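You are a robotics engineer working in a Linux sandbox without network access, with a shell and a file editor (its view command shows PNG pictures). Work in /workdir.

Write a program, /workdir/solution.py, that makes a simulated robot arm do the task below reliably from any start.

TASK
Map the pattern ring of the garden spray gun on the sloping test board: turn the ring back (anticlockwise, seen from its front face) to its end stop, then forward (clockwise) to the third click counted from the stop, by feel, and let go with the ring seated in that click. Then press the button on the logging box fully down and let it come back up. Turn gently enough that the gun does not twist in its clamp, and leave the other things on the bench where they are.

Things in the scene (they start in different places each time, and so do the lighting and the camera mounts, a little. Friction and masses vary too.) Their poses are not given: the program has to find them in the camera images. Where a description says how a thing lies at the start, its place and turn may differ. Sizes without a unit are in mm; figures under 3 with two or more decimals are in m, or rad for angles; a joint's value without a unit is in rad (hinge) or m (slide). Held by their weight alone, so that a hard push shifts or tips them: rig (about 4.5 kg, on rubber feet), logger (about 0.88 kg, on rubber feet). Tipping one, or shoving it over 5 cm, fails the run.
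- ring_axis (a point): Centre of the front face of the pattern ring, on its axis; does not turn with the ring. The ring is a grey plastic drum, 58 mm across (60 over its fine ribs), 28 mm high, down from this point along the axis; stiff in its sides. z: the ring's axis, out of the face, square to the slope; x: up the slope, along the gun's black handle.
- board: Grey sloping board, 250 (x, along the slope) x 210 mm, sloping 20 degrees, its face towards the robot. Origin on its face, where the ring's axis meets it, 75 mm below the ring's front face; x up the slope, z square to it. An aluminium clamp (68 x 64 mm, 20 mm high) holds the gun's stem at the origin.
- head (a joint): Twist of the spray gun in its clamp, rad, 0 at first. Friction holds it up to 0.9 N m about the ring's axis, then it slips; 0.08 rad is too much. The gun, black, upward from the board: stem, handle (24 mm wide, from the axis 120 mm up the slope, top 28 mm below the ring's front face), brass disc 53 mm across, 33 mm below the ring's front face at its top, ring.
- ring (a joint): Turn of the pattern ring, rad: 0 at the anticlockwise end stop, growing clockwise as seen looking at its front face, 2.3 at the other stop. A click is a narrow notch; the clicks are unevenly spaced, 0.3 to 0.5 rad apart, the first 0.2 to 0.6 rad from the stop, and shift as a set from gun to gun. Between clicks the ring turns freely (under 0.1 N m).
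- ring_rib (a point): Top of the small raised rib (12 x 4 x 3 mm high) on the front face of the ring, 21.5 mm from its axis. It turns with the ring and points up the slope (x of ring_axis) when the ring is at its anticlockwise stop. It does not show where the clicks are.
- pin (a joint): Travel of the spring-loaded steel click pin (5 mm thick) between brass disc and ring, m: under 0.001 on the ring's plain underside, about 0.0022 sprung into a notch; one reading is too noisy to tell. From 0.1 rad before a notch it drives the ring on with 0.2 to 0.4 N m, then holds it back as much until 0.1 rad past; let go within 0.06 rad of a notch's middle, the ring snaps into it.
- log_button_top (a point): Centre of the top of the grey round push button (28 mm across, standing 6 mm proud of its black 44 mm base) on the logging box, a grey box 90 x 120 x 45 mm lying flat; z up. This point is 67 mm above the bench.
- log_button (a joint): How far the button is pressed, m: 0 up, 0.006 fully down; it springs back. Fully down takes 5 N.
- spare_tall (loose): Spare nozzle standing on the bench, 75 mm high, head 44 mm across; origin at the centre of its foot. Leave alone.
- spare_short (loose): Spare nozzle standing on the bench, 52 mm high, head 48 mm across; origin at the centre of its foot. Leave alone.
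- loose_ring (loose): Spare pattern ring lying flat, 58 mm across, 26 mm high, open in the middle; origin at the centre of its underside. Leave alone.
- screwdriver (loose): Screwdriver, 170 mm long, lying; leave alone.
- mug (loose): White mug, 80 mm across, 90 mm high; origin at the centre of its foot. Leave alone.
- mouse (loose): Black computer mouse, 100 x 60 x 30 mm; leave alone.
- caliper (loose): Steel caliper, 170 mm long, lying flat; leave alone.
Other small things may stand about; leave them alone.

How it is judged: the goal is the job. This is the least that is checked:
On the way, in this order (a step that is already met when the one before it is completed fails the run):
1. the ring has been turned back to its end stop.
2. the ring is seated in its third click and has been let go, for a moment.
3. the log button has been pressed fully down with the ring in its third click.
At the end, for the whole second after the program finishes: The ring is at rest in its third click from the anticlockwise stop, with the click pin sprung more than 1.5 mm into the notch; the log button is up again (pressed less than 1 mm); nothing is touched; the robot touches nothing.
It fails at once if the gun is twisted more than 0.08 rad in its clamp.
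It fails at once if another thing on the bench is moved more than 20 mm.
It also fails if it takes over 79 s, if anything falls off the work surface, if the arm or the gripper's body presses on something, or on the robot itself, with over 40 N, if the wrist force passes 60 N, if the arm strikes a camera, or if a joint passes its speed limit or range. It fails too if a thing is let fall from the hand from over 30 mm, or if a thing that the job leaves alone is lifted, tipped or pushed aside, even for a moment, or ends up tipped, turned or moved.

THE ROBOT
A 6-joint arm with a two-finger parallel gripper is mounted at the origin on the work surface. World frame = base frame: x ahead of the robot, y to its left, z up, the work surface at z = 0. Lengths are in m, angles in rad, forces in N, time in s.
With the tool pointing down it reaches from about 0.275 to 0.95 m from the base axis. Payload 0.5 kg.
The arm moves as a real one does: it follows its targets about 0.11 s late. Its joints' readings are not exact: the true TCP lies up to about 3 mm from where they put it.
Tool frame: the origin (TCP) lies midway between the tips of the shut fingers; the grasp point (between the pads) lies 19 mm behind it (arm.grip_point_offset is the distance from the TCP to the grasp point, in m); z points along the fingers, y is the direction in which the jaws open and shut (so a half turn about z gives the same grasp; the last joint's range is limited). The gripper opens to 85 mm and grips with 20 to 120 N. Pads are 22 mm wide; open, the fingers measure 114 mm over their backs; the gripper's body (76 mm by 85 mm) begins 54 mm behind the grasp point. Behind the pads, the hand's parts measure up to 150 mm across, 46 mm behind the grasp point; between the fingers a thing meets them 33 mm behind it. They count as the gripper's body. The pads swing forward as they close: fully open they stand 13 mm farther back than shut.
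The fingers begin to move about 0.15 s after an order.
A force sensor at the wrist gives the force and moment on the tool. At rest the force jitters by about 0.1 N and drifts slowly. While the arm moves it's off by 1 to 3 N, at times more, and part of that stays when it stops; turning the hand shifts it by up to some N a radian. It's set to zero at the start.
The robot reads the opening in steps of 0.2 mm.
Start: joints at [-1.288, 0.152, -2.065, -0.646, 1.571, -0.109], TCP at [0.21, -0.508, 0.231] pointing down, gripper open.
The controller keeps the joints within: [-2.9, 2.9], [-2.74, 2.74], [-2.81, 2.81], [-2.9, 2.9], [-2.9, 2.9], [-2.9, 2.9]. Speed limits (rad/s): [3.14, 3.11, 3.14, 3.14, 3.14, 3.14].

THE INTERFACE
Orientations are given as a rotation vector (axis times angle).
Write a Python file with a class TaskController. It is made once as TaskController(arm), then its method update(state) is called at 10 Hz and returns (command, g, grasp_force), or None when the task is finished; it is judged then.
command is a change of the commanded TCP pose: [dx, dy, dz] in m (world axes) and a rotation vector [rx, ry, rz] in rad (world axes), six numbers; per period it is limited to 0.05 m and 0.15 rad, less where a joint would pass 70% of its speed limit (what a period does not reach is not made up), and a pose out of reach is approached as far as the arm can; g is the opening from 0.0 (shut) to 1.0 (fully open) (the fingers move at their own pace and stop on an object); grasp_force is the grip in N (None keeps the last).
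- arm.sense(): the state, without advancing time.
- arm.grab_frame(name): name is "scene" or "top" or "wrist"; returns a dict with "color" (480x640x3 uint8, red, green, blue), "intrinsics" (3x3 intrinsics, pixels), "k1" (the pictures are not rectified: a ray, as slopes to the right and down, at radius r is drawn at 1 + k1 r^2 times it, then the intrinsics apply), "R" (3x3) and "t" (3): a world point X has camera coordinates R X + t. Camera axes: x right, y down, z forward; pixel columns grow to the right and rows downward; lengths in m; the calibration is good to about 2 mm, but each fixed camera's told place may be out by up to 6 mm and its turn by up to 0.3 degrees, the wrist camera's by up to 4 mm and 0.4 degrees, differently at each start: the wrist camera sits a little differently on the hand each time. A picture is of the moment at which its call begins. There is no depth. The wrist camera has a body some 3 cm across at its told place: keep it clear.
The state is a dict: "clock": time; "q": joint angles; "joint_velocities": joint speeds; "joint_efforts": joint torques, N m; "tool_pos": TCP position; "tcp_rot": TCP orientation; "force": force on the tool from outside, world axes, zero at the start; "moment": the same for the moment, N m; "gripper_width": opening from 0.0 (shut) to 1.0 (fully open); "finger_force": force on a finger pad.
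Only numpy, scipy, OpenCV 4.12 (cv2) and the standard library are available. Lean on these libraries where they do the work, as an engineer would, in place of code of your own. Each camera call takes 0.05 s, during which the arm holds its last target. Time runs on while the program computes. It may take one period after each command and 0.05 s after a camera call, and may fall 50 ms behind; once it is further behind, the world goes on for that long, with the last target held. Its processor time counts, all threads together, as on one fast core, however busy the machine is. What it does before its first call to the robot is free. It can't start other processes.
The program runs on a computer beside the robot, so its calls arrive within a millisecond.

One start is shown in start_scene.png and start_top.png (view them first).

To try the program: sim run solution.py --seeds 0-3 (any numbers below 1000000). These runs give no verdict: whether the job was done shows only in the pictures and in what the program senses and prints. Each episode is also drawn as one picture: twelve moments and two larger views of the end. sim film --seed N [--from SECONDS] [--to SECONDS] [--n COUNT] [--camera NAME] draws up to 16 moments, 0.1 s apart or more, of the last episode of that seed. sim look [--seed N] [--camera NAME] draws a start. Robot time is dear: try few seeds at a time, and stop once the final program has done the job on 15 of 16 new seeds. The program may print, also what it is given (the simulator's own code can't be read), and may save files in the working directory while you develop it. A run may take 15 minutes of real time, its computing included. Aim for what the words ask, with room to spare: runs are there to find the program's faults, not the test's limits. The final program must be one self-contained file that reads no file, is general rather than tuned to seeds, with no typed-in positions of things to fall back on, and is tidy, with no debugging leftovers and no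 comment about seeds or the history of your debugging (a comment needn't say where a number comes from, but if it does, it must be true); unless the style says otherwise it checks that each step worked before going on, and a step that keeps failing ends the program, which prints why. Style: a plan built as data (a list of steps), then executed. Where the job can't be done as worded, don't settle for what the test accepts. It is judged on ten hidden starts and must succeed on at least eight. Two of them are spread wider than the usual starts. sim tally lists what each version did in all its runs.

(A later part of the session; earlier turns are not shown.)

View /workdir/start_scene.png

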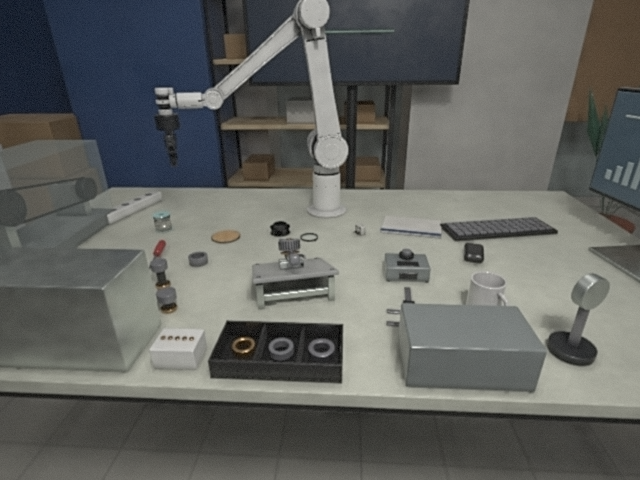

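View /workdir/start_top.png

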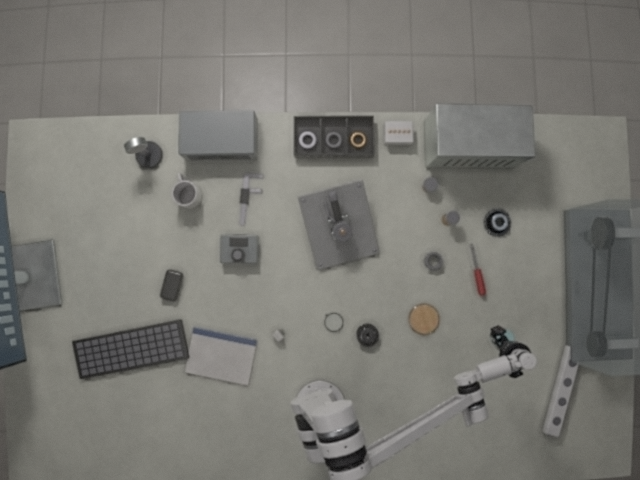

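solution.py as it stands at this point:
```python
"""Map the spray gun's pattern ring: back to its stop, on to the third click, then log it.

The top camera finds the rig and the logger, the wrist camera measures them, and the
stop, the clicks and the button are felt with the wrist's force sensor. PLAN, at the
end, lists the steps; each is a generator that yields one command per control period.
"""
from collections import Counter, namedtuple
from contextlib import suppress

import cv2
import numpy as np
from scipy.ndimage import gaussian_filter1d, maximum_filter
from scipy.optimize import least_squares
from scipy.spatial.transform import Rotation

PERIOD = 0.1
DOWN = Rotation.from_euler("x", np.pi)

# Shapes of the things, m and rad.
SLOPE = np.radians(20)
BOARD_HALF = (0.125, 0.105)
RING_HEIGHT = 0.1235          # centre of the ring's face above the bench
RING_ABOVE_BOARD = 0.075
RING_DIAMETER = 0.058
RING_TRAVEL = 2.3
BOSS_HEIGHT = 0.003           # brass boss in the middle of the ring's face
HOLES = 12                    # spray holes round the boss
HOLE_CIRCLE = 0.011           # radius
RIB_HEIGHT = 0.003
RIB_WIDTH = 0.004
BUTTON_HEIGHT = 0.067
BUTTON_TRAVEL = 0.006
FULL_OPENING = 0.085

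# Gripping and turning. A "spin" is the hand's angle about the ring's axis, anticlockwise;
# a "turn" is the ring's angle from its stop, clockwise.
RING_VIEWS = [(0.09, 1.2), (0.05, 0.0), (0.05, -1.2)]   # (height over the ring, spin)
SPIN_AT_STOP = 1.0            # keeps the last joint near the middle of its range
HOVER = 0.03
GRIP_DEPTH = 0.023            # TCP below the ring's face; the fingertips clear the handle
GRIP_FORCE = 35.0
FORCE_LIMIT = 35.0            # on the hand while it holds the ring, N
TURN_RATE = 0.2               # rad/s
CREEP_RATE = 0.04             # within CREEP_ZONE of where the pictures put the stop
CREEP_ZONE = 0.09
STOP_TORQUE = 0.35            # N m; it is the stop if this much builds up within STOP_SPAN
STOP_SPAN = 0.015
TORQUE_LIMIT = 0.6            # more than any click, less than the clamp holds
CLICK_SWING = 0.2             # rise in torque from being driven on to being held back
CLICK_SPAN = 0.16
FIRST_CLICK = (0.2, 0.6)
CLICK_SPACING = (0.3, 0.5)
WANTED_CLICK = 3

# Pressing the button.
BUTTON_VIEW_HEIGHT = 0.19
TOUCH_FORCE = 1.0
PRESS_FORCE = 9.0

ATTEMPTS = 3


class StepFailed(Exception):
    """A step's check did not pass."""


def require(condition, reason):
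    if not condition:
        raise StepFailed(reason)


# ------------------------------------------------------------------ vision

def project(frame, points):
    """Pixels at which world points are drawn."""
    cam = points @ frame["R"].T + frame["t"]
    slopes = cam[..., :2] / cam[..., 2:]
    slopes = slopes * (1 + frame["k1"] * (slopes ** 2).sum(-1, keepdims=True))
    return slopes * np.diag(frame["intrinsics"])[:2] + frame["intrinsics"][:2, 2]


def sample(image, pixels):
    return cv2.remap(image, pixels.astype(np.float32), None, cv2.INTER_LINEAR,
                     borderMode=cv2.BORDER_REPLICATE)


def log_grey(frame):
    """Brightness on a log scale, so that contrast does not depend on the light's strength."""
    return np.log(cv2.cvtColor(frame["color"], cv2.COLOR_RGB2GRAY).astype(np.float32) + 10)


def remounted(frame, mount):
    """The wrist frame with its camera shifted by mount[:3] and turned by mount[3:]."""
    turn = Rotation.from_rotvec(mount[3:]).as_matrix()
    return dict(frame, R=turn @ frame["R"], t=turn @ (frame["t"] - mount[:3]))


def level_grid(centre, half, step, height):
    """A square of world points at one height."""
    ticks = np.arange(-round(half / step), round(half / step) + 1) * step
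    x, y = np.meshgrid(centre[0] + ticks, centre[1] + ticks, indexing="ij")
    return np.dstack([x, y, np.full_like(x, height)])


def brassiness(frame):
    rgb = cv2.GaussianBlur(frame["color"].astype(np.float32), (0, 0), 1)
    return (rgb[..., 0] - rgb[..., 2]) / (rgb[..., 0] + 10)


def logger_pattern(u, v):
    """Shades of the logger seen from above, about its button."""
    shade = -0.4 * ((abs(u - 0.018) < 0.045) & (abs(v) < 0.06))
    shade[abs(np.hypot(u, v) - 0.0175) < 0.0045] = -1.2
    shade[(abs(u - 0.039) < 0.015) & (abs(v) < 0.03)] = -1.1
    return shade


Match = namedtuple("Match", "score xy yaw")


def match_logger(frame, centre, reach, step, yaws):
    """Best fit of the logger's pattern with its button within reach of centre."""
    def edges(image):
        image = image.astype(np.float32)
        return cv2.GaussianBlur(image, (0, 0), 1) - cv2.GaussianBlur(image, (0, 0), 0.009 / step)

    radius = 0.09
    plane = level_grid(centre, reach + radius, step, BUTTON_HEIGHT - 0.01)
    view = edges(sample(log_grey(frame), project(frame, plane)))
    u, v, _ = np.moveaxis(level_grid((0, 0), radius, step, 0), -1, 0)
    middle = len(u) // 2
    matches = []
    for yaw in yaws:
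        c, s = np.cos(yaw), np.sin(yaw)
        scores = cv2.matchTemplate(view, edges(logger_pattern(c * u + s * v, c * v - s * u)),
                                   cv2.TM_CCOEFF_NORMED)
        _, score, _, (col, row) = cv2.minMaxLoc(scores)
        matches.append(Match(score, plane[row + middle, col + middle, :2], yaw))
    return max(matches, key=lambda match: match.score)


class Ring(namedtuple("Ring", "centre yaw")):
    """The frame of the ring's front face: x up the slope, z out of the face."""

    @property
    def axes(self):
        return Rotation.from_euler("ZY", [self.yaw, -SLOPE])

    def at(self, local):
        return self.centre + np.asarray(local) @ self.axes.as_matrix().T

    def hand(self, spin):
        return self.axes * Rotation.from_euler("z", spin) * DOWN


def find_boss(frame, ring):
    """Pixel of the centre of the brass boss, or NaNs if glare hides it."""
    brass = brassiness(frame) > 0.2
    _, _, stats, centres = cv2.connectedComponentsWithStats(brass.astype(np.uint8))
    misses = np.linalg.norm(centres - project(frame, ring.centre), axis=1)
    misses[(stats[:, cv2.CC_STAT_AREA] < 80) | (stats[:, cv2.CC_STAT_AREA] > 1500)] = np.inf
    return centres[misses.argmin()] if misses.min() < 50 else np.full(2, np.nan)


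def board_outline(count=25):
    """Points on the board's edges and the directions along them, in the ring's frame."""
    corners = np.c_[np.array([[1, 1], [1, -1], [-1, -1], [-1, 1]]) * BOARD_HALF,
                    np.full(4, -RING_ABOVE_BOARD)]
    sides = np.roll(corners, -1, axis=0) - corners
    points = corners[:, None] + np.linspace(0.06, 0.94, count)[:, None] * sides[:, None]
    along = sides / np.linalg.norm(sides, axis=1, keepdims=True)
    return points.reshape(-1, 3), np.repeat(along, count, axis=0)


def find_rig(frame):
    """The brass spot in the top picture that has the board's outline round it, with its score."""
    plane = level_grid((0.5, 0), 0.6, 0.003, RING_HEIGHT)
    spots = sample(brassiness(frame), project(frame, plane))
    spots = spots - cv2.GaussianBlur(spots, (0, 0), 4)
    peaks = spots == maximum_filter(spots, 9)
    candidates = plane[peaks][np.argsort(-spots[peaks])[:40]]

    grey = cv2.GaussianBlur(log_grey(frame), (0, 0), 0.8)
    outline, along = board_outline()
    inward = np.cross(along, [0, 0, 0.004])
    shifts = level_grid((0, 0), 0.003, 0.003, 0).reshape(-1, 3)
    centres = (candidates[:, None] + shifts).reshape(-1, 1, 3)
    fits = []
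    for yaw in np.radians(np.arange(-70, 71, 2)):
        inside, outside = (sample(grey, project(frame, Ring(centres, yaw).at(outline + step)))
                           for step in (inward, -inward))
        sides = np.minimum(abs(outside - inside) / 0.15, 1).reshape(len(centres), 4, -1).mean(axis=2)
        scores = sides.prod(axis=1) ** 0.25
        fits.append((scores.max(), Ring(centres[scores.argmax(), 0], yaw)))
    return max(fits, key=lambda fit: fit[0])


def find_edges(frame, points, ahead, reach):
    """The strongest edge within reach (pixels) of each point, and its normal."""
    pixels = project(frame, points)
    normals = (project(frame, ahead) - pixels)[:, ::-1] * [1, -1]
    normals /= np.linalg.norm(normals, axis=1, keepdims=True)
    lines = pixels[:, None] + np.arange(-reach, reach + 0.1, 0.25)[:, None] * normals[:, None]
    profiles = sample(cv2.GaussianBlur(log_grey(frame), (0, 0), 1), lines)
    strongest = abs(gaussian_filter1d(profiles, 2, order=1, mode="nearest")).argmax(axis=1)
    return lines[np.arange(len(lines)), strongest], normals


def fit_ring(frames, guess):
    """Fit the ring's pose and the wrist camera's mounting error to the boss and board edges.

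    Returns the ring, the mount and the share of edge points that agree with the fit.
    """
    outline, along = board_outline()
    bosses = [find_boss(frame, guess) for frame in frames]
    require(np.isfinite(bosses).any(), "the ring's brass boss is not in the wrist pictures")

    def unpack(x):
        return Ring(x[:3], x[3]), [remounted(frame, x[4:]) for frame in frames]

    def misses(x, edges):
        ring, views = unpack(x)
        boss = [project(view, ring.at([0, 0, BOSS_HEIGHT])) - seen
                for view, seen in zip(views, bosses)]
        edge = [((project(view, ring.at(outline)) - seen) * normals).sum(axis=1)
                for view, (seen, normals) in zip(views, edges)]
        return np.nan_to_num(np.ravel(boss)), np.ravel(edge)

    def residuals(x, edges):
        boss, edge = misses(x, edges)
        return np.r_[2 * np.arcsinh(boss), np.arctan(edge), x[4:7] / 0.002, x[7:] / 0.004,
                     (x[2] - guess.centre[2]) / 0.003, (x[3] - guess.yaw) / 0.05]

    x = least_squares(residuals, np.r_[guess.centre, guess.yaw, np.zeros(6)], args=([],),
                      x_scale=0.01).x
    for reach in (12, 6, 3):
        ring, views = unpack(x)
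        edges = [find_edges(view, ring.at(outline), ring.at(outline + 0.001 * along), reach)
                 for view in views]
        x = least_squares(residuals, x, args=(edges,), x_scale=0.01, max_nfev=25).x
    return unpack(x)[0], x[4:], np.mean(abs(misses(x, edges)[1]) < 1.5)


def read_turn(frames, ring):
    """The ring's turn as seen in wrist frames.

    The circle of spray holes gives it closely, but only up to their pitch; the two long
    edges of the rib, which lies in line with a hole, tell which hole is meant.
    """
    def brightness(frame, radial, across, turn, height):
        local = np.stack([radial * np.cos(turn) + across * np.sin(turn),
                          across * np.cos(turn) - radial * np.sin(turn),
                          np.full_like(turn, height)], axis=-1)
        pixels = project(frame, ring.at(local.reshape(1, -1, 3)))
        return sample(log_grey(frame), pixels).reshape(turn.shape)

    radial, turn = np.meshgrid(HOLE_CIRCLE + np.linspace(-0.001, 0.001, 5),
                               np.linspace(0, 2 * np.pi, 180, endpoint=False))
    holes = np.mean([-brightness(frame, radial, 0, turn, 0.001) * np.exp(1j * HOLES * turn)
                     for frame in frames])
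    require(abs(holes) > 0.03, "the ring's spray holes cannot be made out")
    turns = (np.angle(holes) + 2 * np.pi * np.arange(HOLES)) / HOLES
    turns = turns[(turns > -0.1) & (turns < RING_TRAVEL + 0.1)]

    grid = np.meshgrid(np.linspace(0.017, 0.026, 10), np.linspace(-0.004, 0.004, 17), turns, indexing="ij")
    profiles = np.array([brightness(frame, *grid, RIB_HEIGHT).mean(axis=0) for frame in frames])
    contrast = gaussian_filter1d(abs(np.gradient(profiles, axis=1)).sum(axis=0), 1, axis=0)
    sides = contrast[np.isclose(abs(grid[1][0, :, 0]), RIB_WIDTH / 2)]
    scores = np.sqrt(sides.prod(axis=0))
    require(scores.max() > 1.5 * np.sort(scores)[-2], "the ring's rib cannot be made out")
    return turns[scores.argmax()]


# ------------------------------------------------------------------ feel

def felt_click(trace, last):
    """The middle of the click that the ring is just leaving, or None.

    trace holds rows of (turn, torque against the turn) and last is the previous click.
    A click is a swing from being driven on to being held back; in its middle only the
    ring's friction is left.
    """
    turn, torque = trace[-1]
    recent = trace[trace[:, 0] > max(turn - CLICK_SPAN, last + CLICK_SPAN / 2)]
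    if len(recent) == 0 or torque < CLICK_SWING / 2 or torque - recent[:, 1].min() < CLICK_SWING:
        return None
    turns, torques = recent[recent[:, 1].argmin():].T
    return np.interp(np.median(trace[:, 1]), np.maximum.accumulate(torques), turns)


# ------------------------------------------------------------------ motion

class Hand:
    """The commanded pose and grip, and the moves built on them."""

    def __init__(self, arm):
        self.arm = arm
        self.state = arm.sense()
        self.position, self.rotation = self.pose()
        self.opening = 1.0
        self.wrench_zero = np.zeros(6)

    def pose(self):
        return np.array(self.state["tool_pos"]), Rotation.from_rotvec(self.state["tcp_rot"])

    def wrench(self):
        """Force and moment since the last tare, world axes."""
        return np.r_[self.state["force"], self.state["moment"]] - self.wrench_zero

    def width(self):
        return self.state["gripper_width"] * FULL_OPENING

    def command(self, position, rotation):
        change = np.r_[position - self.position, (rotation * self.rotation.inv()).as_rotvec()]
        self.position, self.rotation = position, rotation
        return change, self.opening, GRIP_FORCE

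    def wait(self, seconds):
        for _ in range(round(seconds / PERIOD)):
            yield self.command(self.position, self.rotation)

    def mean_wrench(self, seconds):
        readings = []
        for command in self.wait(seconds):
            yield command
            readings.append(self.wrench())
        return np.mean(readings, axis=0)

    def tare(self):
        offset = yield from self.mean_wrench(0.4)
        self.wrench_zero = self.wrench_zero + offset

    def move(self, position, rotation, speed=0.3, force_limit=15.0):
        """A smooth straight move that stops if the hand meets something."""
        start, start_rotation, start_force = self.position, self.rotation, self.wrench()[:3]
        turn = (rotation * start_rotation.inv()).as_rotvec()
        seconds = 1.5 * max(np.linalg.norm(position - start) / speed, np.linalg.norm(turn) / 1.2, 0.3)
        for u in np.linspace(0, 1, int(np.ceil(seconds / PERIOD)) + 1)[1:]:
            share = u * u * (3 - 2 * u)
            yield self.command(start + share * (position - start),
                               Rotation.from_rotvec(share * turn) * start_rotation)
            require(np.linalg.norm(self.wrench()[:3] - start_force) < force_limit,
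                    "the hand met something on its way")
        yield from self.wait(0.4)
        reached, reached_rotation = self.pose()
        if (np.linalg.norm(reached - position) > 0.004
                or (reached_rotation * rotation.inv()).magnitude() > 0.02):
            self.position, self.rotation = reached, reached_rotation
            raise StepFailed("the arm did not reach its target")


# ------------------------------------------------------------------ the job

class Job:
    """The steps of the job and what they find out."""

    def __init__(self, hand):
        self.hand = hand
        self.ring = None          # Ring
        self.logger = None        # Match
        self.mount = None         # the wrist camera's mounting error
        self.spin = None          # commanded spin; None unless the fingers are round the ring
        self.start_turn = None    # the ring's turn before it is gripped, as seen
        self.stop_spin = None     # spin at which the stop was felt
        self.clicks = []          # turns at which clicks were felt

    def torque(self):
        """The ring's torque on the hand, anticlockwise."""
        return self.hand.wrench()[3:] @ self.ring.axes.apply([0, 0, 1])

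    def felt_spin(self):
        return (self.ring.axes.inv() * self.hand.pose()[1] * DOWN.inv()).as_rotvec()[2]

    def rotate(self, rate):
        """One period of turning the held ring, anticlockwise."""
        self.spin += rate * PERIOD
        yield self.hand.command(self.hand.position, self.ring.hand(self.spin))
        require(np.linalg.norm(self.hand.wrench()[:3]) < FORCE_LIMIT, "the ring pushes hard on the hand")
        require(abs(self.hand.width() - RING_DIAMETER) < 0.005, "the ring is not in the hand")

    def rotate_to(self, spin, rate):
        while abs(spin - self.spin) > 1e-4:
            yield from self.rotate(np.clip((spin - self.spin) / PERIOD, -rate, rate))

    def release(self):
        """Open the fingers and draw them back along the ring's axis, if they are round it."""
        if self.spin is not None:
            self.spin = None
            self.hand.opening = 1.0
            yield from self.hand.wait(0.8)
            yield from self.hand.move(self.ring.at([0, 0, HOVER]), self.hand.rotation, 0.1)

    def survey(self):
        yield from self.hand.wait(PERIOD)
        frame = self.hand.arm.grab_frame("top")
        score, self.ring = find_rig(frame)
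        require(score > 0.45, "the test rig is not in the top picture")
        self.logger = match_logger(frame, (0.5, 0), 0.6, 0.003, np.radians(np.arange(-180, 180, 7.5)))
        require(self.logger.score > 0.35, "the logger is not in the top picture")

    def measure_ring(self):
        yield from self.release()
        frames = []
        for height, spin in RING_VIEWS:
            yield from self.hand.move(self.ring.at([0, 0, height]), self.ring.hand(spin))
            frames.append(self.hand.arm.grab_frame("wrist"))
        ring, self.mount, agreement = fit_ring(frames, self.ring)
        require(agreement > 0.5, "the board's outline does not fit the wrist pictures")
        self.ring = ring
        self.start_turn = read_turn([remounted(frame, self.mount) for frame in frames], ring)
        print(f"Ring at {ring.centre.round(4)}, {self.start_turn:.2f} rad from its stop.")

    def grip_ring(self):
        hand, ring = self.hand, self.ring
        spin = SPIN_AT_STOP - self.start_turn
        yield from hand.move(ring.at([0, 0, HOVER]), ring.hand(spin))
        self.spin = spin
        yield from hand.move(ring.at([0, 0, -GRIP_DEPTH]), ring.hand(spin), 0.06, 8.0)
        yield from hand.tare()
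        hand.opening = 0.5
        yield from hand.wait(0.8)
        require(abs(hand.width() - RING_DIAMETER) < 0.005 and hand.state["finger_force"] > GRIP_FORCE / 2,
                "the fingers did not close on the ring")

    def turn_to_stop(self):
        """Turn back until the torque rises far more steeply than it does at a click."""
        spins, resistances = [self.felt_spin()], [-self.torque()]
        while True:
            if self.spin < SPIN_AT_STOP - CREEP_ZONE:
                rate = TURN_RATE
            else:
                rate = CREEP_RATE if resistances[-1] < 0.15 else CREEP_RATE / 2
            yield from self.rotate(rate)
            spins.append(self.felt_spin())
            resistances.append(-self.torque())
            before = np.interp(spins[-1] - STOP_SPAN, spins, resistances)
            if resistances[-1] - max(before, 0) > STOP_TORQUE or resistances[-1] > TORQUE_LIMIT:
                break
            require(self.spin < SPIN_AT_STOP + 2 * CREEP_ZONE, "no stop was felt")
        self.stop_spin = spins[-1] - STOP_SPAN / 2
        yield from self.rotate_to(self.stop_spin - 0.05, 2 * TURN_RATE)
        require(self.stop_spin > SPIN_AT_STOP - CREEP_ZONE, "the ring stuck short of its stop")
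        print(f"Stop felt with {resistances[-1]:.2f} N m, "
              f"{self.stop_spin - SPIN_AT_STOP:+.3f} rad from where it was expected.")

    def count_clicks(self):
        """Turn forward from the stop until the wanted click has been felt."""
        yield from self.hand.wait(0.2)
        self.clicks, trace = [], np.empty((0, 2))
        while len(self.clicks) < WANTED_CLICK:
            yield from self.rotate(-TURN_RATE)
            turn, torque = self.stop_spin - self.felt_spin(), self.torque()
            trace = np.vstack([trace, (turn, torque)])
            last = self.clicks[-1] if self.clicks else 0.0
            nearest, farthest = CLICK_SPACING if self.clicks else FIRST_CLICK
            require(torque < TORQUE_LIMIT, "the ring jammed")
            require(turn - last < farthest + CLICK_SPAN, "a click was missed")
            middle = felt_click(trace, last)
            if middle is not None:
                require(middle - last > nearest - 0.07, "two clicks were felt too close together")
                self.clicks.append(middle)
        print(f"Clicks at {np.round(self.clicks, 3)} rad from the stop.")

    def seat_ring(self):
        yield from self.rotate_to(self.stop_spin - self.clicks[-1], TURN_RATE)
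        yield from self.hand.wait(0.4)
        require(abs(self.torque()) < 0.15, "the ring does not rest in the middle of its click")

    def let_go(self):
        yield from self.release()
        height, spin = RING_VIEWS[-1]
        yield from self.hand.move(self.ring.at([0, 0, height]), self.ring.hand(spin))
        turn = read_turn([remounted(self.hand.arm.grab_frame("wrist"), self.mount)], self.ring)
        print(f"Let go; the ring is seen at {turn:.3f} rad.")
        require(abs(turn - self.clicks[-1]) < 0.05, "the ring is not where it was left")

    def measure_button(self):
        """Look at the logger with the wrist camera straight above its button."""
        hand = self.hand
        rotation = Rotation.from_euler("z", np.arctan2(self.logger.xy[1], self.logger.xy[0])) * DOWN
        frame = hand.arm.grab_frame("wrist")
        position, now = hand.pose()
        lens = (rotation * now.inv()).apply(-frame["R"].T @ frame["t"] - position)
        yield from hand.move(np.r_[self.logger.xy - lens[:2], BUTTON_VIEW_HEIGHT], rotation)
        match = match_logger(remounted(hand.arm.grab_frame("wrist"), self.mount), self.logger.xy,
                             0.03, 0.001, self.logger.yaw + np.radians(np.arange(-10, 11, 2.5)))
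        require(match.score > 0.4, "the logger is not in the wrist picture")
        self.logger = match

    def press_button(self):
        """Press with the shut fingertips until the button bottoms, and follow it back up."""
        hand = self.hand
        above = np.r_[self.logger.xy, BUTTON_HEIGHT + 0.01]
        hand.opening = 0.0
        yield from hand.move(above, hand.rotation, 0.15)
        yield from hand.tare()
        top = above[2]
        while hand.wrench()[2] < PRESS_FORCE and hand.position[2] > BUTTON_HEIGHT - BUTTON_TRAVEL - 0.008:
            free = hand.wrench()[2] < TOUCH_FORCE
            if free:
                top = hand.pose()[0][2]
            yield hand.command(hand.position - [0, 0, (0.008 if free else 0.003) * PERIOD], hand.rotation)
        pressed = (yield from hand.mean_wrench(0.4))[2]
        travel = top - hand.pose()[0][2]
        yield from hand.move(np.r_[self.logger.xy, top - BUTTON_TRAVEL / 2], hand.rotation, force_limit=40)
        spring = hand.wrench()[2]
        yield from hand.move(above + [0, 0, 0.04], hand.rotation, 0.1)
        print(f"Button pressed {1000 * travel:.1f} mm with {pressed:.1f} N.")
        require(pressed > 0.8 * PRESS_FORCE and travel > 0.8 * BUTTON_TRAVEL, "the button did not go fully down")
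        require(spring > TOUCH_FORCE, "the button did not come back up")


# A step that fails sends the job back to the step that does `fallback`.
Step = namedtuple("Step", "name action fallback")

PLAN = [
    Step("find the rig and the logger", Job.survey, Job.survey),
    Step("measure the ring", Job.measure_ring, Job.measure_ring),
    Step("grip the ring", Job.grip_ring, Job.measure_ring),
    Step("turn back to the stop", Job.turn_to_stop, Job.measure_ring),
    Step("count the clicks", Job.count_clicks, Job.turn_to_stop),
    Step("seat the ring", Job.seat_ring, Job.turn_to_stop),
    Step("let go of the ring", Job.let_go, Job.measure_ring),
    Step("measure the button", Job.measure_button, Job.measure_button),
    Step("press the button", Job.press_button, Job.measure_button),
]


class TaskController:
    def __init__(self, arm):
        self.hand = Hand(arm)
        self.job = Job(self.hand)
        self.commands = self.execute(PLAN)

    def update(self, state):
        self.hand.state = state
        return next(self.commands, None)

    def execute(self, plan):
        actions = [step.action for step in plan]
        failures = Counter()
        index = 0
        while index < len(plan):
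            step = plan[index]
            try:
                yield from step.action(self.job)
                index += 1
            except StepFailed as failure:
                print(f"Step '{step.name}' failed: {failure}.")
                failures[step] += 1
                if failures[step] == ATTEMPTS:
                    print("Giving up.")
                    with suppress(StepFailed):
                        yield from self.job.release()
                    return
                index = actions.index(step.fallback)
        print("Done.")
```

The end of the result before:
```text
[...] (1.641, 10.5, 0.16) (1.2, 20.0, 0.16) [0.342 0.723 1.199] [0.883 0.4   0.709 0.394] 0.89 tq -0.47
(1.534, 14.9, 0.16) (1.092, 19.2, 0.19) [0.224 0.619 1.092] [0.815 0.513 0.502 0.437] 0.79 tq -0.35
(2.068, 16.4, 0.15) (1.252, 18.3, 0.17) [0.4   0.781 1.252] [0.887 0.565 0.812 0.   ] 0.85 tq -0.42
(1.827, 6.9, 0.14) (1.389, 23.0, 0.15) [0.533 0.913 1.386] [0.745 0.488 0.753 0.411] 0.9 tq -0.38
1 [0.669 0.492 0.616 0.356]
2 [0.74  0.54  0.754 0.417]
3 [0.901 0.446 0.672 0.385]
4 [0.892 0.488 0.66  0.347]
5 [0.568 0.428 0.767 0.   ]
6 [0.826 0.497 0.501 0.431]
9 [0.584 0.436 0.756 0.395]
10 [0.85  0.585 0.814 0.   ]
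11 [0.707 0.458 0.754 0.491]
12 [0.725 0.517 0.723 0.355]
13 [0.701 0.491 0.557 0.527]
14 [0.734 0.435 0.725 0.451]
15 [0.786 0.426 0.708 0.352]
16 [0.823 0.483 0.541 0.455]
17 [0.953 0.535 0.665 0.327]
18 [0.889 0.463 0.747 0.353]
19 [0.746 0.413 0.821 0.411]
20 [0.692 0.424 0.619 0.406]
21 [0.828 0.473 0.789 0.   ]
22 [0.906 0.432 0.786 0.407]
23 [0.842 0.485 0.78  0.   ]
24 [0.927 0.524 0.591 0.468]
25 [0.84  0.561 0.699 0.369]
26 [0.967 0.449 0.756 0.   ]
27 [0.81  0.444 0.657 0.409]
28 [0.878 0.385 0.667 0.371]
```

```bash
cd /workdir; python3 - <<'E'
s=open('solution.py').read()
a=s.index("        c, s = np.cos(yaw)"); b=s.index("        _, score, _, (col")
s=s[:a]+'''        c, s = np.cos(yaw), np.sin(yaw)
        pattern = logger_pattern(c * u + s * v, c * v - s * u)
        scores = cv2.matchTemplate(view, edges(pattern), cv2.TM_CCOEFF_NORMED,
                                   mask=(pattern < 0).astype(np.uint8))
        scores[~(abs(scores) <= 1)] = 0     # undefined where the picture is blank
'''+s[b:]
s=s.replace("    radius = 0.09\n","    radius = 0.085\n")
a=s.index("        inside, outside = (sample"); b=s.index("        fits.append")
s=s[:a]+'''        outside, inside, deeper = (
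            sample(grey, project(frame, Ring(centres, yaw).at(outline + depth * inward)))
            for depth in (-1, 1, 3))
        clean_edge = np.clip((abs(outside - inside) - abs(inside - deeper)) / 0.1, 0, 1)
        scores = clean_edge.reshape(len(centres), 4, -1).mean(axis=2).prod(axis=1) ** 0.25
'''+s[b:]
open('solution.py','w').write(s)
E
time python3 t6.py 6 1
```

```text
(2.089, 30.5, 0.16)  [0.429 0.812 1.288] [0.568 0.337 0.877 0.   ] 0.76 tq -0.60
(1.91, 10.5, 0.16)  [0.262 0.646 1.118 1.551] [0.736 0.272 0.806 0.43 ] 0.74 tq -0.72
(1.641, 10.6, 0.16) (1.2, 19.5, 0.16) [0.342 0.723 1.199] [0.842 0.263 0.822 0.445] 0.89 tq -0.47
(1.534, 14.9, 0.16) (1.092, 19.2, 0.19) [0.224 0.619 1.092] [0.739 0.341 0.753 0.46 ] 0.79 tq -0.35
(2.068, 16.4, 0.15) (1.252, 18.3, 0.17) [0.4   0.781 1.252] [0.834 0.356 0.896 0.   ] 0.85 tq -0.42
(1.827, 6.9, 0.14) (1.389, 23.0, 0.15) [0.533 0.913 1.386] [0.639 0.278 0.845 0.445] 0.9 tq -0.38
1 [0.742 0.268 0.795 0.437]
2 [0.631 0.319 0.848 0.451]
3 [0.829 0.261 0.783 0.   ]
4 [0.86  0.3   0.815 0.405]
5 [0.608 0.248 0.855 0.   ]
6 [0.804 0.344 0.751 0.474]
9 [0.613 0.267 0.863 0.   ]
10 [0.802 0.371 0.895 0.   ]
11 [0.688 0.277 0.836 0.494]
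12 [0.64  0.318 0.836 0.   ]
13 [0.746 0.282 0.805 0.529]
14 [0.692 0.284 0.862 0.   ]
15 [0.807 0.242 0.844 0.49 ]
16 [0.738 0.322 0.782 0.545]
17 [0.938 0.292 0.857 0.483]
18 [0.776 0.32  0.892 0.461]
19 [0.75  0.273 0.865 0.496]
20 [0.689 0.269 0.808 0.482]
21 [0.77  0.306 0.866 0.   ]
22 [0.877 0.246 0.86  0.   ]
23 [0.8   0.263 0.874 0.   ]
24 [0.932 0.3   0.835 0.492]
25 [0.816 0.309 0.868 0.367]
26 [0.864 0.277 0.874 0.446]
27 [0.797 0.248 0.774 0.458]
28 [0.77  0.264 0.833 0.457]

real	1m6.112s
user	1m5.861s
sys	0m0.523s
```

```bash
cd /workdir; sed -i 's/require(score > 0.45,/require(score > 0.4,/; s/self.logger.score > 0.35/self.logger.score > 0.55/; s/match.score > 0.4,/match.score > 0.5,/' solution.py; cat solution.py; sim run solution.py --seeds 100-103
```

```text
"""Map the spray gun's pattern ring: back to its stop, on to the third click, then log it.

The top camera finds the rig and the logger, the wrist camera measures them, and the
stop, the clicks and the button are felt with the wrist's force sensor. PLAN, at the
end, lists the steps; each is a generator that yields one command per control period.
"""
from collections import Counter, namedtuple
from contextlib import suppress

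import cv2
import numpy as np
from scipy.ndimage import gaussian_filter1d, maximum_filter
from scipy.optimize import least_squares
from scipy.spatial.transform import Rotation

PERIOD = 0.1
DOWN = Rotation.from_euler("x", np.pi)

# Shapes of the things, m and rad.
SLOPE = np.radians(20)
BOARD_HALF = (0.125, 0.105)
RING_HEIGHT = 0.1235          # centre of the ring's face above the bench
RING_ABOVE_BOARD = 0.075
RING_DIAMETER = 0.058
RING_TRAVEL = 2.3
BOSS_HEIGHT = 0.003           # brass boss in the middle of the ring's face
HOLES = 12                    # spray holes round the boss
HOLE_CIRCLE = 0.011           # radius
RIB_HEIGHT = 0.003
RIB_WIDTH = 0.004
BUTTON_HEIGHT = 0.067
BUTTON_TRAVEL = 0.006
FULL_OPENING = 0.085

# Gripping and turning. A "spin" is the hand's angle about the ring's axis, anticlockwise;
# a "turn" is the ring's angle from its stop, clockwise.
RING_VIEWS = [(0.09, 1.2), (0.05, 0.0), (0.05, -1.2)]   # (height over the ring, spin)
SPIN_AT_STOP = 1.0            # keeps the last joint near the middle of its range
HOVER = 0.03
GRIP_DEPTH = 0.023            # TCP below the ring's face; the fingertips clear the handle
GRIP_FORCE = 35.0
FORCE_LIMIT = 35.0            # on the hand while it holds the ring, N
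TURN_RATE = 0.2               # rad/s
CREEP_RATE = 0.04             # within CREEP_ZONE of where the pictures put the stop
CREEP_ZONE = 0.09
STOP_TORQUE = 0.35            # N m; it is the stop if this much builds up within STOP_SPAN
STOP_SPAN = 0.015
TORQUE_LIMIT = 0.6            # more than any click, less than the clamp holds
CLICK_SWING = 0.2             # rise in torque from being driven on to being held back
CLICK_SPAN = 0.16
FIRST_CLICK = (0.2, 0.6)
CLICK_SPACING = (0.3, 0.5)
WANTED_CLICK = 3

# Pressing the button.
BUTTON_VIEW_HEIGHT = 0.19
TOUCH_FORCE = 1.0
PRESS_FORCE = 9.0

ATTEMPTS = 3


class StepFailed(Exception):
    """A step's check did not pass."""


def require(condition, reason):
    if not condition:
        raise StepFailed(reason)


# ------------------------------------------------------------------ vision

def project(frame, points):
    """Pixels at which world points are drawn."""
    cam = points @ frame["R"].T + frame["t"]
    slopes = cam[..., :2] / cam[..., 2:]
    slopes = slopes * (1 + frame["k1"] * (slopes ** 2).sum(-1, keepdims=True))
    return slopes * np.diag(frame["intrinsics"])[:2] + frame["intrinsics"][:2, 2]


def sample(image, pixels):
    return cv2.remap(image, pixels.astype(np.float32), None, cv2.INTER_LINEAR,
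                     borderMode=cv2.BORDER_REPLICATE)


def log_grey(frame):
    """Brightness on a log scale, so that contrast does not depend on the light's strength."""
    return np.log(cv2.cvtColor(frame["color"], cv2.COLOR_RGB2GRAY).astype(np.float32) + 10)


def remounted(frame, mount):
    """The wrist frame with its camera shifted by mount[:3] and turned by mount[3:]."""
    turn = Rotation.from_rotvec(mount[3:]).as_matrix()
    return dict(frame, R=turn @ frame["R"], t=turn @ (frame["t"] - mount[:3]))


def level_grid(centre, half, step, height):
    """A square of world points at one height."""
    ticks = np.arange(-round(half / step), round(half / step) + 1) * step
    x, y = np.meshgrid(centre[0] + ticks, centre[1] + ticks, indexing="ij")
    return np.dstack([x, y, np.full_like(x, height)])


def brassiness(frame):
    rgb = cv2.GaussianBlur(frame["color"].astype(np.float32), (0, 0), 1)
    return (rgb[..., 0] - rgb[..., 2]) / (rgb[..., 0] + 10)


def logger_pattern(u, v):
    """Shades of the logger seen from above, about its button."""
    shade = -0.4 * ((abs(u - 0.018) < 0.045) & (abs(v) < 0.06))
    shade[abs(np.hypot(u, v) - 0.0175) < 0.0045] = -1.2
    shade[(abs(u - 0.039) < 0.015) & (abs(v) < 0.03)] = -1.1
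    return shade


Match = namedtuple("Match", "score xy yaw")


def match_logger(frame, centre, reach, step, yaws):
    """Best fit of the logger's pattern with its button within reach of centre."""
    def edges(image):
        image = image.astype(np.float32)
        return cv2.GaussianBlur(image, (0, 0), 1) - cv2.GaussianBlur(image, (0, 0), 0.009 / step)

    radius = 0.085
    plane = level_grid(centre, reach + radius, step, BUTTON_HEIGHT - 0.01)
    view = edges(sample(log_grey(frame), project(frame, plane)))
    u, v, _ = np.moveaxis(level_grid((0, 0), radius, step, 0), -1, 0)
    middle = len(u) // 2
    matches = []
    for yaw in yaws:
        c, s = np.cos(yaw), np.sin(yaw)
        pattern = logger_pattern(c * u + s * v, c * v - s * u)
        scores = cv2.matchTemplate(view, edges(pattern), cv2.TM_CCOEFF_NORMED,
                                   mask=(pattern < 0).astype(np.uint8))
        scores[~(abs(scores) <= 1)] = 0     # undefined where the picture is blank
        _, score, _, (col, row) = cv2.minMaxLoc(scores)
        matches.append(Match(score, plane[row + middle, col + middle, :2], yaw))
    return max(matches, key=lambda match: match.score)


class Ring(namedtuple("Ring", "centre yaw")):
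    """The frame of the ring's front face: x up the slope, z out of the face."""

    @property
    def axes(self):
        return Rotation.from_euler("ZY", [self.yaw, -SLOPE])

    def at(self, local):
        return self.centre + np.asarray(local) @ self.axes.as_matrix().T

    def hand(self, spin):
        return self.axes * Rotation.from_euler("z", spin) * DOWN


def find_boss(frame, ring):
    """Pixel of the centre of the brass boss, or NaNs if glare hides it."""
    brass = brassiness(frame) > 0.2
    _, _, stats, centres = cv2.connectedComponentsWithStats(brass.astype(np.uint8))
    misses = np.linalg.norm(centres - project(frame, ring.centre), axis=1)
    misses[(stats[:, cv2.CC_STAT_AREA] < 80) | (stats[:, cv2.CC_STAT_AREA] > 1500)] = np.inf
    return centres[misses.argmin()] if misses.min() < 50 else np.full(2, np.nan)


def board_outline(count=25):
    """Points on the board's edges and the directions along them, in the ring's frame."""
    corners = np.c_[np.array([[1, 1], [1, -1], [-1, -1], [-1, 1]]) * BOARD_HALF,
                    np.full(4, -RING_ABOVE_BOARD)]
    sides = np.roll(corners, -1, axis=0) - corners
    points = corners[:, None] + np.linspace(0.06, 0.94, count)[:, None] * sides[:, None]
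    along = sides / np.linalg.norm(sides, axis=1, keepdims=True)
    return points.reshape(-1, 3), np.repeat(along, count, axis=0)


def find_rig(frame):
    """The brass spot in the top picture that has the board's outline round it, with its score."""
    plane = level_grid((0.5, 0), 0.6, 0.003, RING_HEIGHT)
    spots = sample(brassiness(frame), project(frame, plane))
    spots = spots - cv2.GaussianBlur(spots, (0, 0), 4)
    peaks = spots == maximum_filter(spots, 9)
    candidates = plane[peaks][np.argsort(-spots[peaks])[:40]]

    grey = cv2.GaussianBlur(log_grey(frame), (0, 0), 0.8)
    outline, along = board_outline()
    inward = np.cross(along, [0, 0, 0.004])
    shifts = level_grid((0, 0), 0.003, 0.003, 0).reshape(-1, 3)
    centres = (candidates[:, None] + shifts).reshape(-1, 1, 3)
    fits = []
    for yaw in np.radians(np.arange(-70, 71, 2)):
        outside, inside, deeper = (
            sample(grey, project(frame, Ring(centres, yaw).at(outline + depth * inward)))
            for depth in (-1, 1, 3))
        clean_edge = np.clip((abs(outside - inside) - abs(inside - deeper)) / 0.1, 0, 1)
        scores = clean_edge.reshape(len(centres), 4, -1).mean(axis=2).prod(axis=1) ** 0.25
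        fits.append((scores.max(), Ring(centres[scores.argmax(), 0], yaw)))
    return max(fits, key=lambda fit: fit[0])


def find_edges(frame, points, ahead, reach):
    """The strongest edge within reach (pixels) of each point, and its normal."""
    pixels = project(frame, points)
    normals = (project(frame, ahead) - pixels)[:, ::-1] * [1, -1]
    normals /= np.linalg.norm(normals, axis=1, keepdims=True)
    lines = pixels[:, None] + np.arange(-reach, reach + 0.1, 0.25)[:, None] * normals[:, None]
    profiles = sample(cv2.GaussianBlur(log_grey(frame), (0, 0), 1), lines)
    strongest = abs(gaussian_filter1d(profiles, 2, order=1, mode="nearest")).argmax(axis=1)
    return lines[np.arange(len(lines)), strongest], normals


def fit_ring(frames, guess):
    """Fit the ring's pose and the wrist camera's mounting error to the boss and board edges.

    Returns the ring, the mount and the share of edge points that agree with the fit.
    """
    outline, along = board_outline()
    bosses = [find_boss(frame, guess) for frame in frames]
    require(np.isfinite(bosses).any(), "the ring's brass boss is not in the wrist pictures")

    def unpack(x):
        return Ring(x[:3], x[3]), [remounted(frame, x[4:]) for frame in frames]

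    def misses(x, edges):
        ring, views = unpack(x)
        boss = [project(view, ring.at([0, 0, BOSS_HEIGHT])) - seen
                for view, seen in zip(views, bosses)]
        edge = [((project(view, ring.at(outline)) - seen) * normals).sum(axis=1)
                for view, (seen, normals) in zip(views, edges)]
        return np.nan_to_num(np.ravel(boss)), np.ravel(edge)

    def residuals(x, edges):
        boss, edge = misses(x, edges)
        return np.r_[2 * np.arcsinh(boss), np.arctan(edge), x[4:7] / 0.002, x[7:] / 0.004,
                     (x[2] - guess.centre[2]) / 0.003, (x[3] - guess.yaw) / 0.05]

    x = least_squares(residuals, np.r_[guess.centre, guess.yaw, np.zeros(6)], args=([],),
                      x_scale=0.01).x
    for reach in (12, 6, 3):
        ring, views = unpack(x)
        edges = [find_edges(view, ring.at(outline), ring.at(outline + 0.001 * along), reach)
                 for view in views]
        x = least_squares(residuals, x, args=(edges,), x_scale=0.01, max_nfev=25).x
    return unpack(x)[0], x[4:], np.mean(abs(misses(x, edges)[1]) < 1.5)


def read_turn(frames, ring):
    """The ring's turn as seen in wrist frames.

    The circle of spray holes gives it closely, but only up to their pitch; the two long
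    edges of the rib, which lies in line with a hole, tell which hole is meant.
    """
    def brightness(frame, radial, across, turn, height):
        local = np.stack([radial * np.cos(turn) + across * np.sin(turn),
                          across * np.cos(turn) - radial * np.sin(turn),
                          np.full_like(turn, height)], axis=-1)
        pixels = project(frame, ring.at(local.reshape(1, -1, 3)))
        return sample(log_grey(frame), pixels).reshape(turn.shape)

    radial, turn = np.meshgrid(HOLE_CIRCLE + np.linspace(-0.001, 0.001, 5),
                               np.linspace(0, 2 * np.pi, 180, endpoint=False))
    holes = np.mean([-brightness(frame, radial, 0, turn, 0.001) * np.exp(1j * HOLES * turn)
                     for frame in frames])
    require(abs(holes) > 0.03, "the ring's spray holes cannot be made out")
    turns = (np.angle(holes) + 2 * np.pi * np.arange(HOLES)) / HOLES
    turns = turns[(turns > -0.1) & (turns < RING_TRAVEL + 0.1)]

    grid = np.meshgrid(np.linspace(0.017, 0.026, 10), np.linspace(-0.004, 0.004, 17), turns, indexing="ij")
    profiles = np.array([brightness(frame, *grid, RIB_HEIGHT).mean(axis=0) for frame in frames])
    contrast = gaussian_filter1d(abs(np.gradient(profiles, axis=1)).sum(axis=0), 1, axis=0)
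    sides = contrast[np.isclose(abs(grid[1][0, :, 0]), RIB_WIDTH / 2)]
    scores = np.sqrt(sides.prod(axis=0))
    require(scores.max() > 1.5 * np.sort(scores)[-2], "the ring's rib cannot be made out")
    return turns[scores.argmax()]


# ------------------------------------------------------------------ feel

def felt_click(trace, last):
    """The middle of the click that the ring is just leaving, or None.

    trace holds rows of (turn, torque against the turn) and last is the previous click.
    A click is a swing from being driven on to being held back; in its middle only the
    ring's friction is left.
    """
    turn, torque = trace[-1]
    recent = trace[trace[:, 0] > max(turn - CLICK_SPAN, last + CLICK_SPAN / 2)]
    if len(recent) == 0 or torque < CLICK_SWING / 2 or torque - recent[:, 1].min() < CLICK_SWING:
        return None
    turns, torques = recent[recent[:, 1].argmin():].T
    return np.interp(np.median(trace[:, 1]), np.maximum.accumulate(torques), turns)


# ------------------------------------------------------------------ motion

class Hand:
    """The commanded pose and grip, and the moves built on them."""

    def __init__(self, arm):
        self.arm = arm
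        self.state = arm.sense()
        self.position, self.rotation = self.pose()
        self.opening = 1.0
        self.wrench_zero = np.zeros(6)

    def pose(self):
        return np.array(self.state["tool_pos"]), Rotation.from_rotvec(self.state["tcp_rot"])

    def wrench(self):
        """Force and moment since the last tare, world axes."""
        return np.r_[self.state["force"], self.state["moment"]] - self.wrench_zero

    def width(self):
        return self.state["gripper_width"] * FULL_OPENING

    def command(self, position, rotation):
        change = np.r_[position - self.position, (rotation * self.rotation.inv()).as_rotvec()]
        self.position, self.rotation = position, rotation
        return change, self.opening, GRIP_FORCE

    def wait(self, seconds):
        for _ in range(round(seconds / PERIOD)):
            yield self.command(self.position, self.rotation)

    def mean_wrench(self, seconds):
        readings = []
        for command in self.wait(seconds):
            yield command
            readings.append(self.wrench())
        return np.mean(readings, axis=0)

    def tare(self):
        offset = yield from self.mean_wrench(0.4)
        self.wrench_zero = self.wrench_zero + offset

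    def move(self, position, rotation, speed=0.3, force_limit=15.0):
        """A smooth straight move that stops if the hand meets something."""
        start, start_rotation, start_force = self.position, self.rotation, self.wrench()[:3]
        turn = (rotation * start_rotation.inv()).as_rotvec()
        seconds = 1.5 * max(np.linalg.norm(position - start) / speed, np.linalg.norm(turn) / 1.2, 0.3)
        for u in np.linspace(0, 1, int(np.ceil(seconds / PERIOD)) + 1)[1:]:
            share = u * u * (3 - 2 * u)
            yield self.command(start + share * (position - start),
                               Rotation.from_rotvec(share * turn) * start_rotation)
            require(np.linalg.norm(self.wrench()[:3] - start_force) < force_limit,
                    "the hand met something on its way")
        yield from self.wait(0.4)
        reached, reached_rotation = self.pose()
        if (np.linalg.norm(reached - position) > 0.004
                or (reached_rotation * rotation.inv()).magnitude() > 0.02):
            self.position, self.rotation = reached, reached_rotation
            raise StepFailed("the arm did not reach its target")


# ------------------------------------------------------------------ the job

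class Job:
    """The steps of the job and what they find out."""

    def __init__(self, hand):
        self.hand = hand
        self.ring = None          # Ring
        self.logger = None        # Match
        self.mount = None         # the wrist camera's mounting error
        self.spin = None          # commanded spin; None unless the fingers are round the ring
        self.start_turn = None    # the ring's turn before it is gripped, as seen
        self.stop_spin = None     # spin at which the stop was felt
        self.clicks = []          # turns at which clicks were felt

    def torque(self):
        """The ring's torque on the hand, anticlockwise."""
        return self.hand.wrench()[3:] @ self.ring.axes.apply([0, 0, 1])

    def felt_spin(self):
        return (self.ring.axes.inv() * self.hand.pose()[1] * DOWN.inv()).as_rotvec()[2]

    def rotate(self, rate):
        """One period of turning the held ring, anticlockwise."""
        self.spin += rate * PERIOD
        yield self.hand.command(self.hand.position, self.ring.hand(self.spin))
        require(np.linalg.norm(self.hand.wrench()[:3]) < FORCE_LIMIT, "the ring pushes hard on the hand")
        require(abs(self.hand.width() - RING_DIAMETER) < 0.005, "the ring is not in the hand")

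    def rotate_to(self, spin, rate):
        while abs(spin - self.spin) > 1e-4:
            yield from self.rotate(np.clip((spin - self.spin) / PERIOD, -rate, rate))

    def release(self):
        """Open the fingers and draw them back along the ring's axis, if they are round it."""
        if self.spin is not None:
            self.spin = None
            self.hand.opening = 1.0
            yield from self.hand.wait(0.8)
            yield from self.hand.move(self.ring.at([0, 0, HOVER]), self.hand.rotation, 0.1)

    def survey(self):
        yield from self.hand.wait(PERIOD)
        frame = self.hand.arm.grab_frame("top")
        score, self.ring = find_rig(frame)
        require(score > 0.4, "the test rig is not in the top picture")
        self.logger = match_logger(frame, (0.5, 0), 0.6, 0.003, np.radians(np.arange(-180, 180, 7.5)))
        require(self.logger.score > 0.55, "the logger is not in the top picture")

    def measure_ring(self):
        yield from self.release()
        frames = []
        for height, spin in RING_VIEWS:
            yield from self.hand.move(self.ring.at([0, 0, height]), self.ring.hand(spin))
            frames.append(self.hand.arm.grab_frame("wrist"))
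        ring, self.mount, agreement = fit_ring(frames, self.ring)
        require(agreement > 0.5, "the board's outline does not fit the wrist pictures")
        self.ring = ring
        self.start_turn = read_turn([remounted(frame, self.mount) for frame in frames], ring)
        print(f"Ring at {ring.centre.round(4)}, {self.start_turn:.2f} rad from its stop.")

    def grip_ring(self):
        hand, ring = self.hand, self.ring
        spin = SPIN_AT_STOP - self.start_turn
        yield from hand.move(ring.at([0, 0, HOVER]), ring.hand(spin))
        self.spin = spin
        yield from hand.move(ring.at([0, 0, -GRIP_DEPTH]), ring.hand(spin), 0.06, 8.0)
        yield from hand.tare()
        hand.opening = 0.5
        yield from hand.wait(0.8)
        require(abs(hand.width() - RING_DIAMETER) < 0.005 and hand.state["finger_force"] > GRIP_FORCE / 2,
                "the fingers did not close on the ring")

    def turn_to_stop(self):
        """Turn back until the torque rises far more steeply than it does at a click."""
        spins, resistances = [self.felt_spin()], [-self.torque()]
        while True:
            if self.spin < SPIN_AT_STOP - CREEP_ZONE:
                rate = TURN_RATE
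            else:
                rate = CREEP_RATE if resistances[-1] < 0.15 else CREEP_RATE / 2
            yield from self.rotate(rate)
            spins.append(self.felt_spin())
            resistances.append(-self.torque())
            before = np.interp(spins[-1] - STOP_SPAN, spins, resistances)
            if resistances[-1] - max(before, 0) > STOP_TORQUE or resistances[-1] > TORQUE_LIMIT:
                break
            require(self.spin < SPIN_AT_STOP + 2 * CREEP_ZONE, "no stop was felt")
        self.stop_spin = spins[-1] - STOP_SPAN / 2
        yield from self.rotate_to(self.stop_spin - 0.05, 2 * TURN_RATE)
        require(self.stop_spin > SPIN_AT_STOP - CREEP_ZONE, "the ring stuck short of its stop")
        print(f"Stop felt with {resistances[-1]:.2f} N m, "
              f"{self.stop_spin - SPIN_AT_STOP:+.3f} rad from where it was expected.")

    def count_clicks(self):
        """Turn forward from the stop until the wanted click has been felt."""
        yield from self.hand.wait(0.2)
        self.clicks, trace = [], np.empty((0, 2))
        while len(self.clicks) < WANTED_CLICK:
            yield from self.rotate(-TURN_RATE)
            turn, torque = self.stop_spin - self.felt_spin(), self.torque()
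            trace = np.vstack([trace, (turn, torque)])
            last = self.clicks[-1] if self.clicks else 0.0
            nearest, farthest = CLICK_SPACING if self.clicks else FIRST_CLICK
            require(torque < TORQUE_LIMIT, "the ring jammed")
            require(turn - last < farthest + CLICK_SPAN, "a click was missed")
            middle = felt_click(trace, last)
            if middle is not None:
                require(middle - last > nearest - 0.07, "two clicks were felt too close together")
                self.clicks.append(middle)
        print(f"Clicks at {np.round(self.clicks, 3)} rad from the stop.")

    def seat_ring(self):
        yield from self.rotate_to(self.stop_spin - self.clicks[-1], TURN_RATE)
        yield from self.hand.wait(0.4)
        require(abs(self.torque()) < 0.15, "the ring does not rest in the middle of its click")

    def let_go(self):
        yield from self.release()
        height, spin = RING_VIEWS[-1]
        yield from self.hand.move(self.ring.at([0, 0, height]), self.ring.hand(spin))
        turn = read_turn([remounted(self.hand.arm.grab_frame("wrist"), self.mount)], self.ring)
        print(f"Let go; the ring is seen at {turn:.3f} rad.")
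        require(abs(turn - self.clicks[-1]) < 0.05, "the ring is not where it was left")

    def measure_button(self):
        """Look at the logger with the wrist camera straight above its button."""
        hand = self.hand
        rotation = Rotation.from_euler("z", np.arctan2(self.logger.xy[1], self.logger.xy[0])) * DOWN
        frame = hand.arm.grab_frame("wrist")
        position, now = hand.pose()
        lens = (rotation * now.inv()).apply(-frame["R"].T @ frame["t"] - position)
        yield from hand.move(np.r_[self.logger.xy - lens[:2], BUTTON_VIEW_HEIGHT], rotation)
        match = match_logger(remounted(hand.arm.grab_frame("wrist"), self.mount), self.logger.xy,
                             0.03, 0.001, self.logger.yaw + np.radians(np.arange(-10, 11, 2.5)))
        require(match.score > 0.5, "the logger is not in the wrist picture")
        self.logger = match

    def press_button(self):
        """Press with the shut fingertips until the button bottoms, and follow it back up."""
        hand = self.hand
        above = np.r_[self.logger.xy, BUTTON_HEIGHT + 0.01]
        hand.opening = 0.0
        yield from hand.move(above, hand.rotation, 0.15)
        yield from hand.tare()
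        top = above[2]
        while hand.wrench()[2] < PRESS_FORCE and hand.position[2] > BUTTON_HEIGHT - BUTTON_TRAVEL - 0.008:
            free = hand.wrench()[2] < TOUCH_FORCE
            if free:
                top = hand.pose()[0][2]
            yield hand.command(hand.position - [0, 0, (0.008 if free else 0.003) * PERIOD], hand.rotation)
        pressed = (yield from hand.mean_wrench(0.4))[2]
        travel = top - hand.pose()[0][2]
        yield from hand.move(np.r_[self.logger.xy, top - BUTTON_TRAVEL / 2], hand.rotation, force_limit=40)
        spring = hand.wrench()[2]
        yield from hand.move(above + [0, 0, 0.04], hand.rotation, 0.1)
        print(f"Button pressed {1000 * travel:.1f} mm with {pressed:.1f} N.")
        require(pressed > 0.8 * PRESS_FORCE and travel > 0.8 * BUTTON_TRAVEL, "the button did not go fully down")
        require(spring > TOUCH_FORCE, "the button did not come back up")


# A step that fails sends the job back to the step that does `fallback`.
Step = namedtuple("Step", "name action fallback")

PLAN = [
    Step("find the rig and the logger", Job.survey, Job.survey),
    Step("measure the ring", Job.measure_ring, Job.measure_ring),
    Step("grip the ring", Job.grip_ring, Job.measure_ring),
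    Step("turn back to the stop", Job.turn_to_stop, Job.measure_ring),
    Step("count the clicks", Job.count_clicks, Job.turn_to_stop),
    Step("seat the ring", Job.seat_ring, Job.turn_to_stop),
    Step("let go of the ring", Job.let_go, Job.measure_ring),
    Step("measure the button", Job.measure_button, Job.measure_button),
    Step("press the button", Job.press_button, Job.measure_button),
]


class TaskController:
    def __init__(self, arm):
        self.hand = Hand(arm)
        self.job = Job(self.hand)
        self.commands = self.execute(PLAN)

    def update(self, state):
        self.hand.state = state
        return next(self.commands, None)

    def execute(self, plan):
        actions = [step.action for step in plan]
        failures = Counter()
        index = 0
        while index < len(plan):
            step = plan[index]
            try:
                yield from step.action(self.job)
                index += 1
            except StepFailed as failure:
                print(f"Step '{step.name}' failed: {failure}.")
                failures[step] += 1
                if failures[step] == ATTEMPTS:
                    print("Giving up.")
                    with suppress(StepFailed):
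                        yield from self.job.release()
                    return
                index = actions.index(step.fallback)
        print("Done.")
seed 100: ran (49.4 s, 1.75 s of it while the program computed)
  peaks (forces smoothed over 0.04 s; joint_speed as a share of its limit): {'wrist_N': 25.15, 'joint_speed': 0.36}
  printed:
    Ring at [ 0.5982 -0.0334  0.1231], 2.00 rad from its stop.
    Stop felt with 0.38 N m, +0.003 rad from where it was expected.
    Clicks at [0.487 0.866 1.339] rad from the stop.
    Let go; the ring is seen at 1.336 rad.
    Button pressed 6.2 mm with 12.9 N.
    Done.
seed 101: ran (49.84 s, 1.79 s of it while the program computed)
  peaks (forces smoothed over 0.04 s; joint_speed as a share of its limit): {'wrist_N': 22.02, 'joint_speed': 0.36}
  printed:
    Ring at [ 0.5594 -0.074   0.1238], 2.14 rad from its stop.
    Stop felt with 0.46 N m, +0.001 rad from where it was expected.
    Clicks at [0.478 0.858 1.324] rad from the stop.
    Let go; the ring is seen at 1.326 rad.
    Button pressed 6.3 mm with 11.5 N.
    Done.
seed 102: ran (49.78 s, 1.82 s of it while the program computed)
  peaks (forces smoothed over 0.04 s; joint_speed as a share of its limit): {'wrist_N': 14.48, 'joint_speed': 0.36}
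  printed:
    Ring at [ 0.5025 -0.0375  0.1206], 2.13 rad from its stop.
    Stop felt with 0.43 N m, +0.003 rad from where it was expected.
    Clicks at [0.47  0.851 1.322] rad from the stop.
    Let go; the ring is seen at 1.324 rad.
    Button pressed 6.9 mm with 13.1 N.
    Done.
seed 103: ran (48.93 s, 1.77 s of it while the program computed)
  peaks (forces smoothed over 0.04 s; joint_speed as a share of its limit): {'wrist_N': 28.89, 'joint_speed': 0.37}
  printed:
    Ring at [ 0.5935 -0.0801  0.1227], 2.06 rad from its stop.
    Stop felt with 0.40 N m, +0.003 rad from where it was expected.
    Clicks at [0.412 0.792 1.27 ] rad from the stop.
    Let go; the ring is seen at 1.271 rad.
    Button pressed 6.7 mm with 11.0 N.
    Done.
seed 100 drawn, picture: /workdir/pics/film_14_100.png
seed 101 drawn, picture: /workdir/pics/film_14_101.png
seed 102 drawn, picture: /workdir/pics/film_14_102.png
seed 103 drawn, picture: /workdir/pics/film_14_103.png
4 run
```

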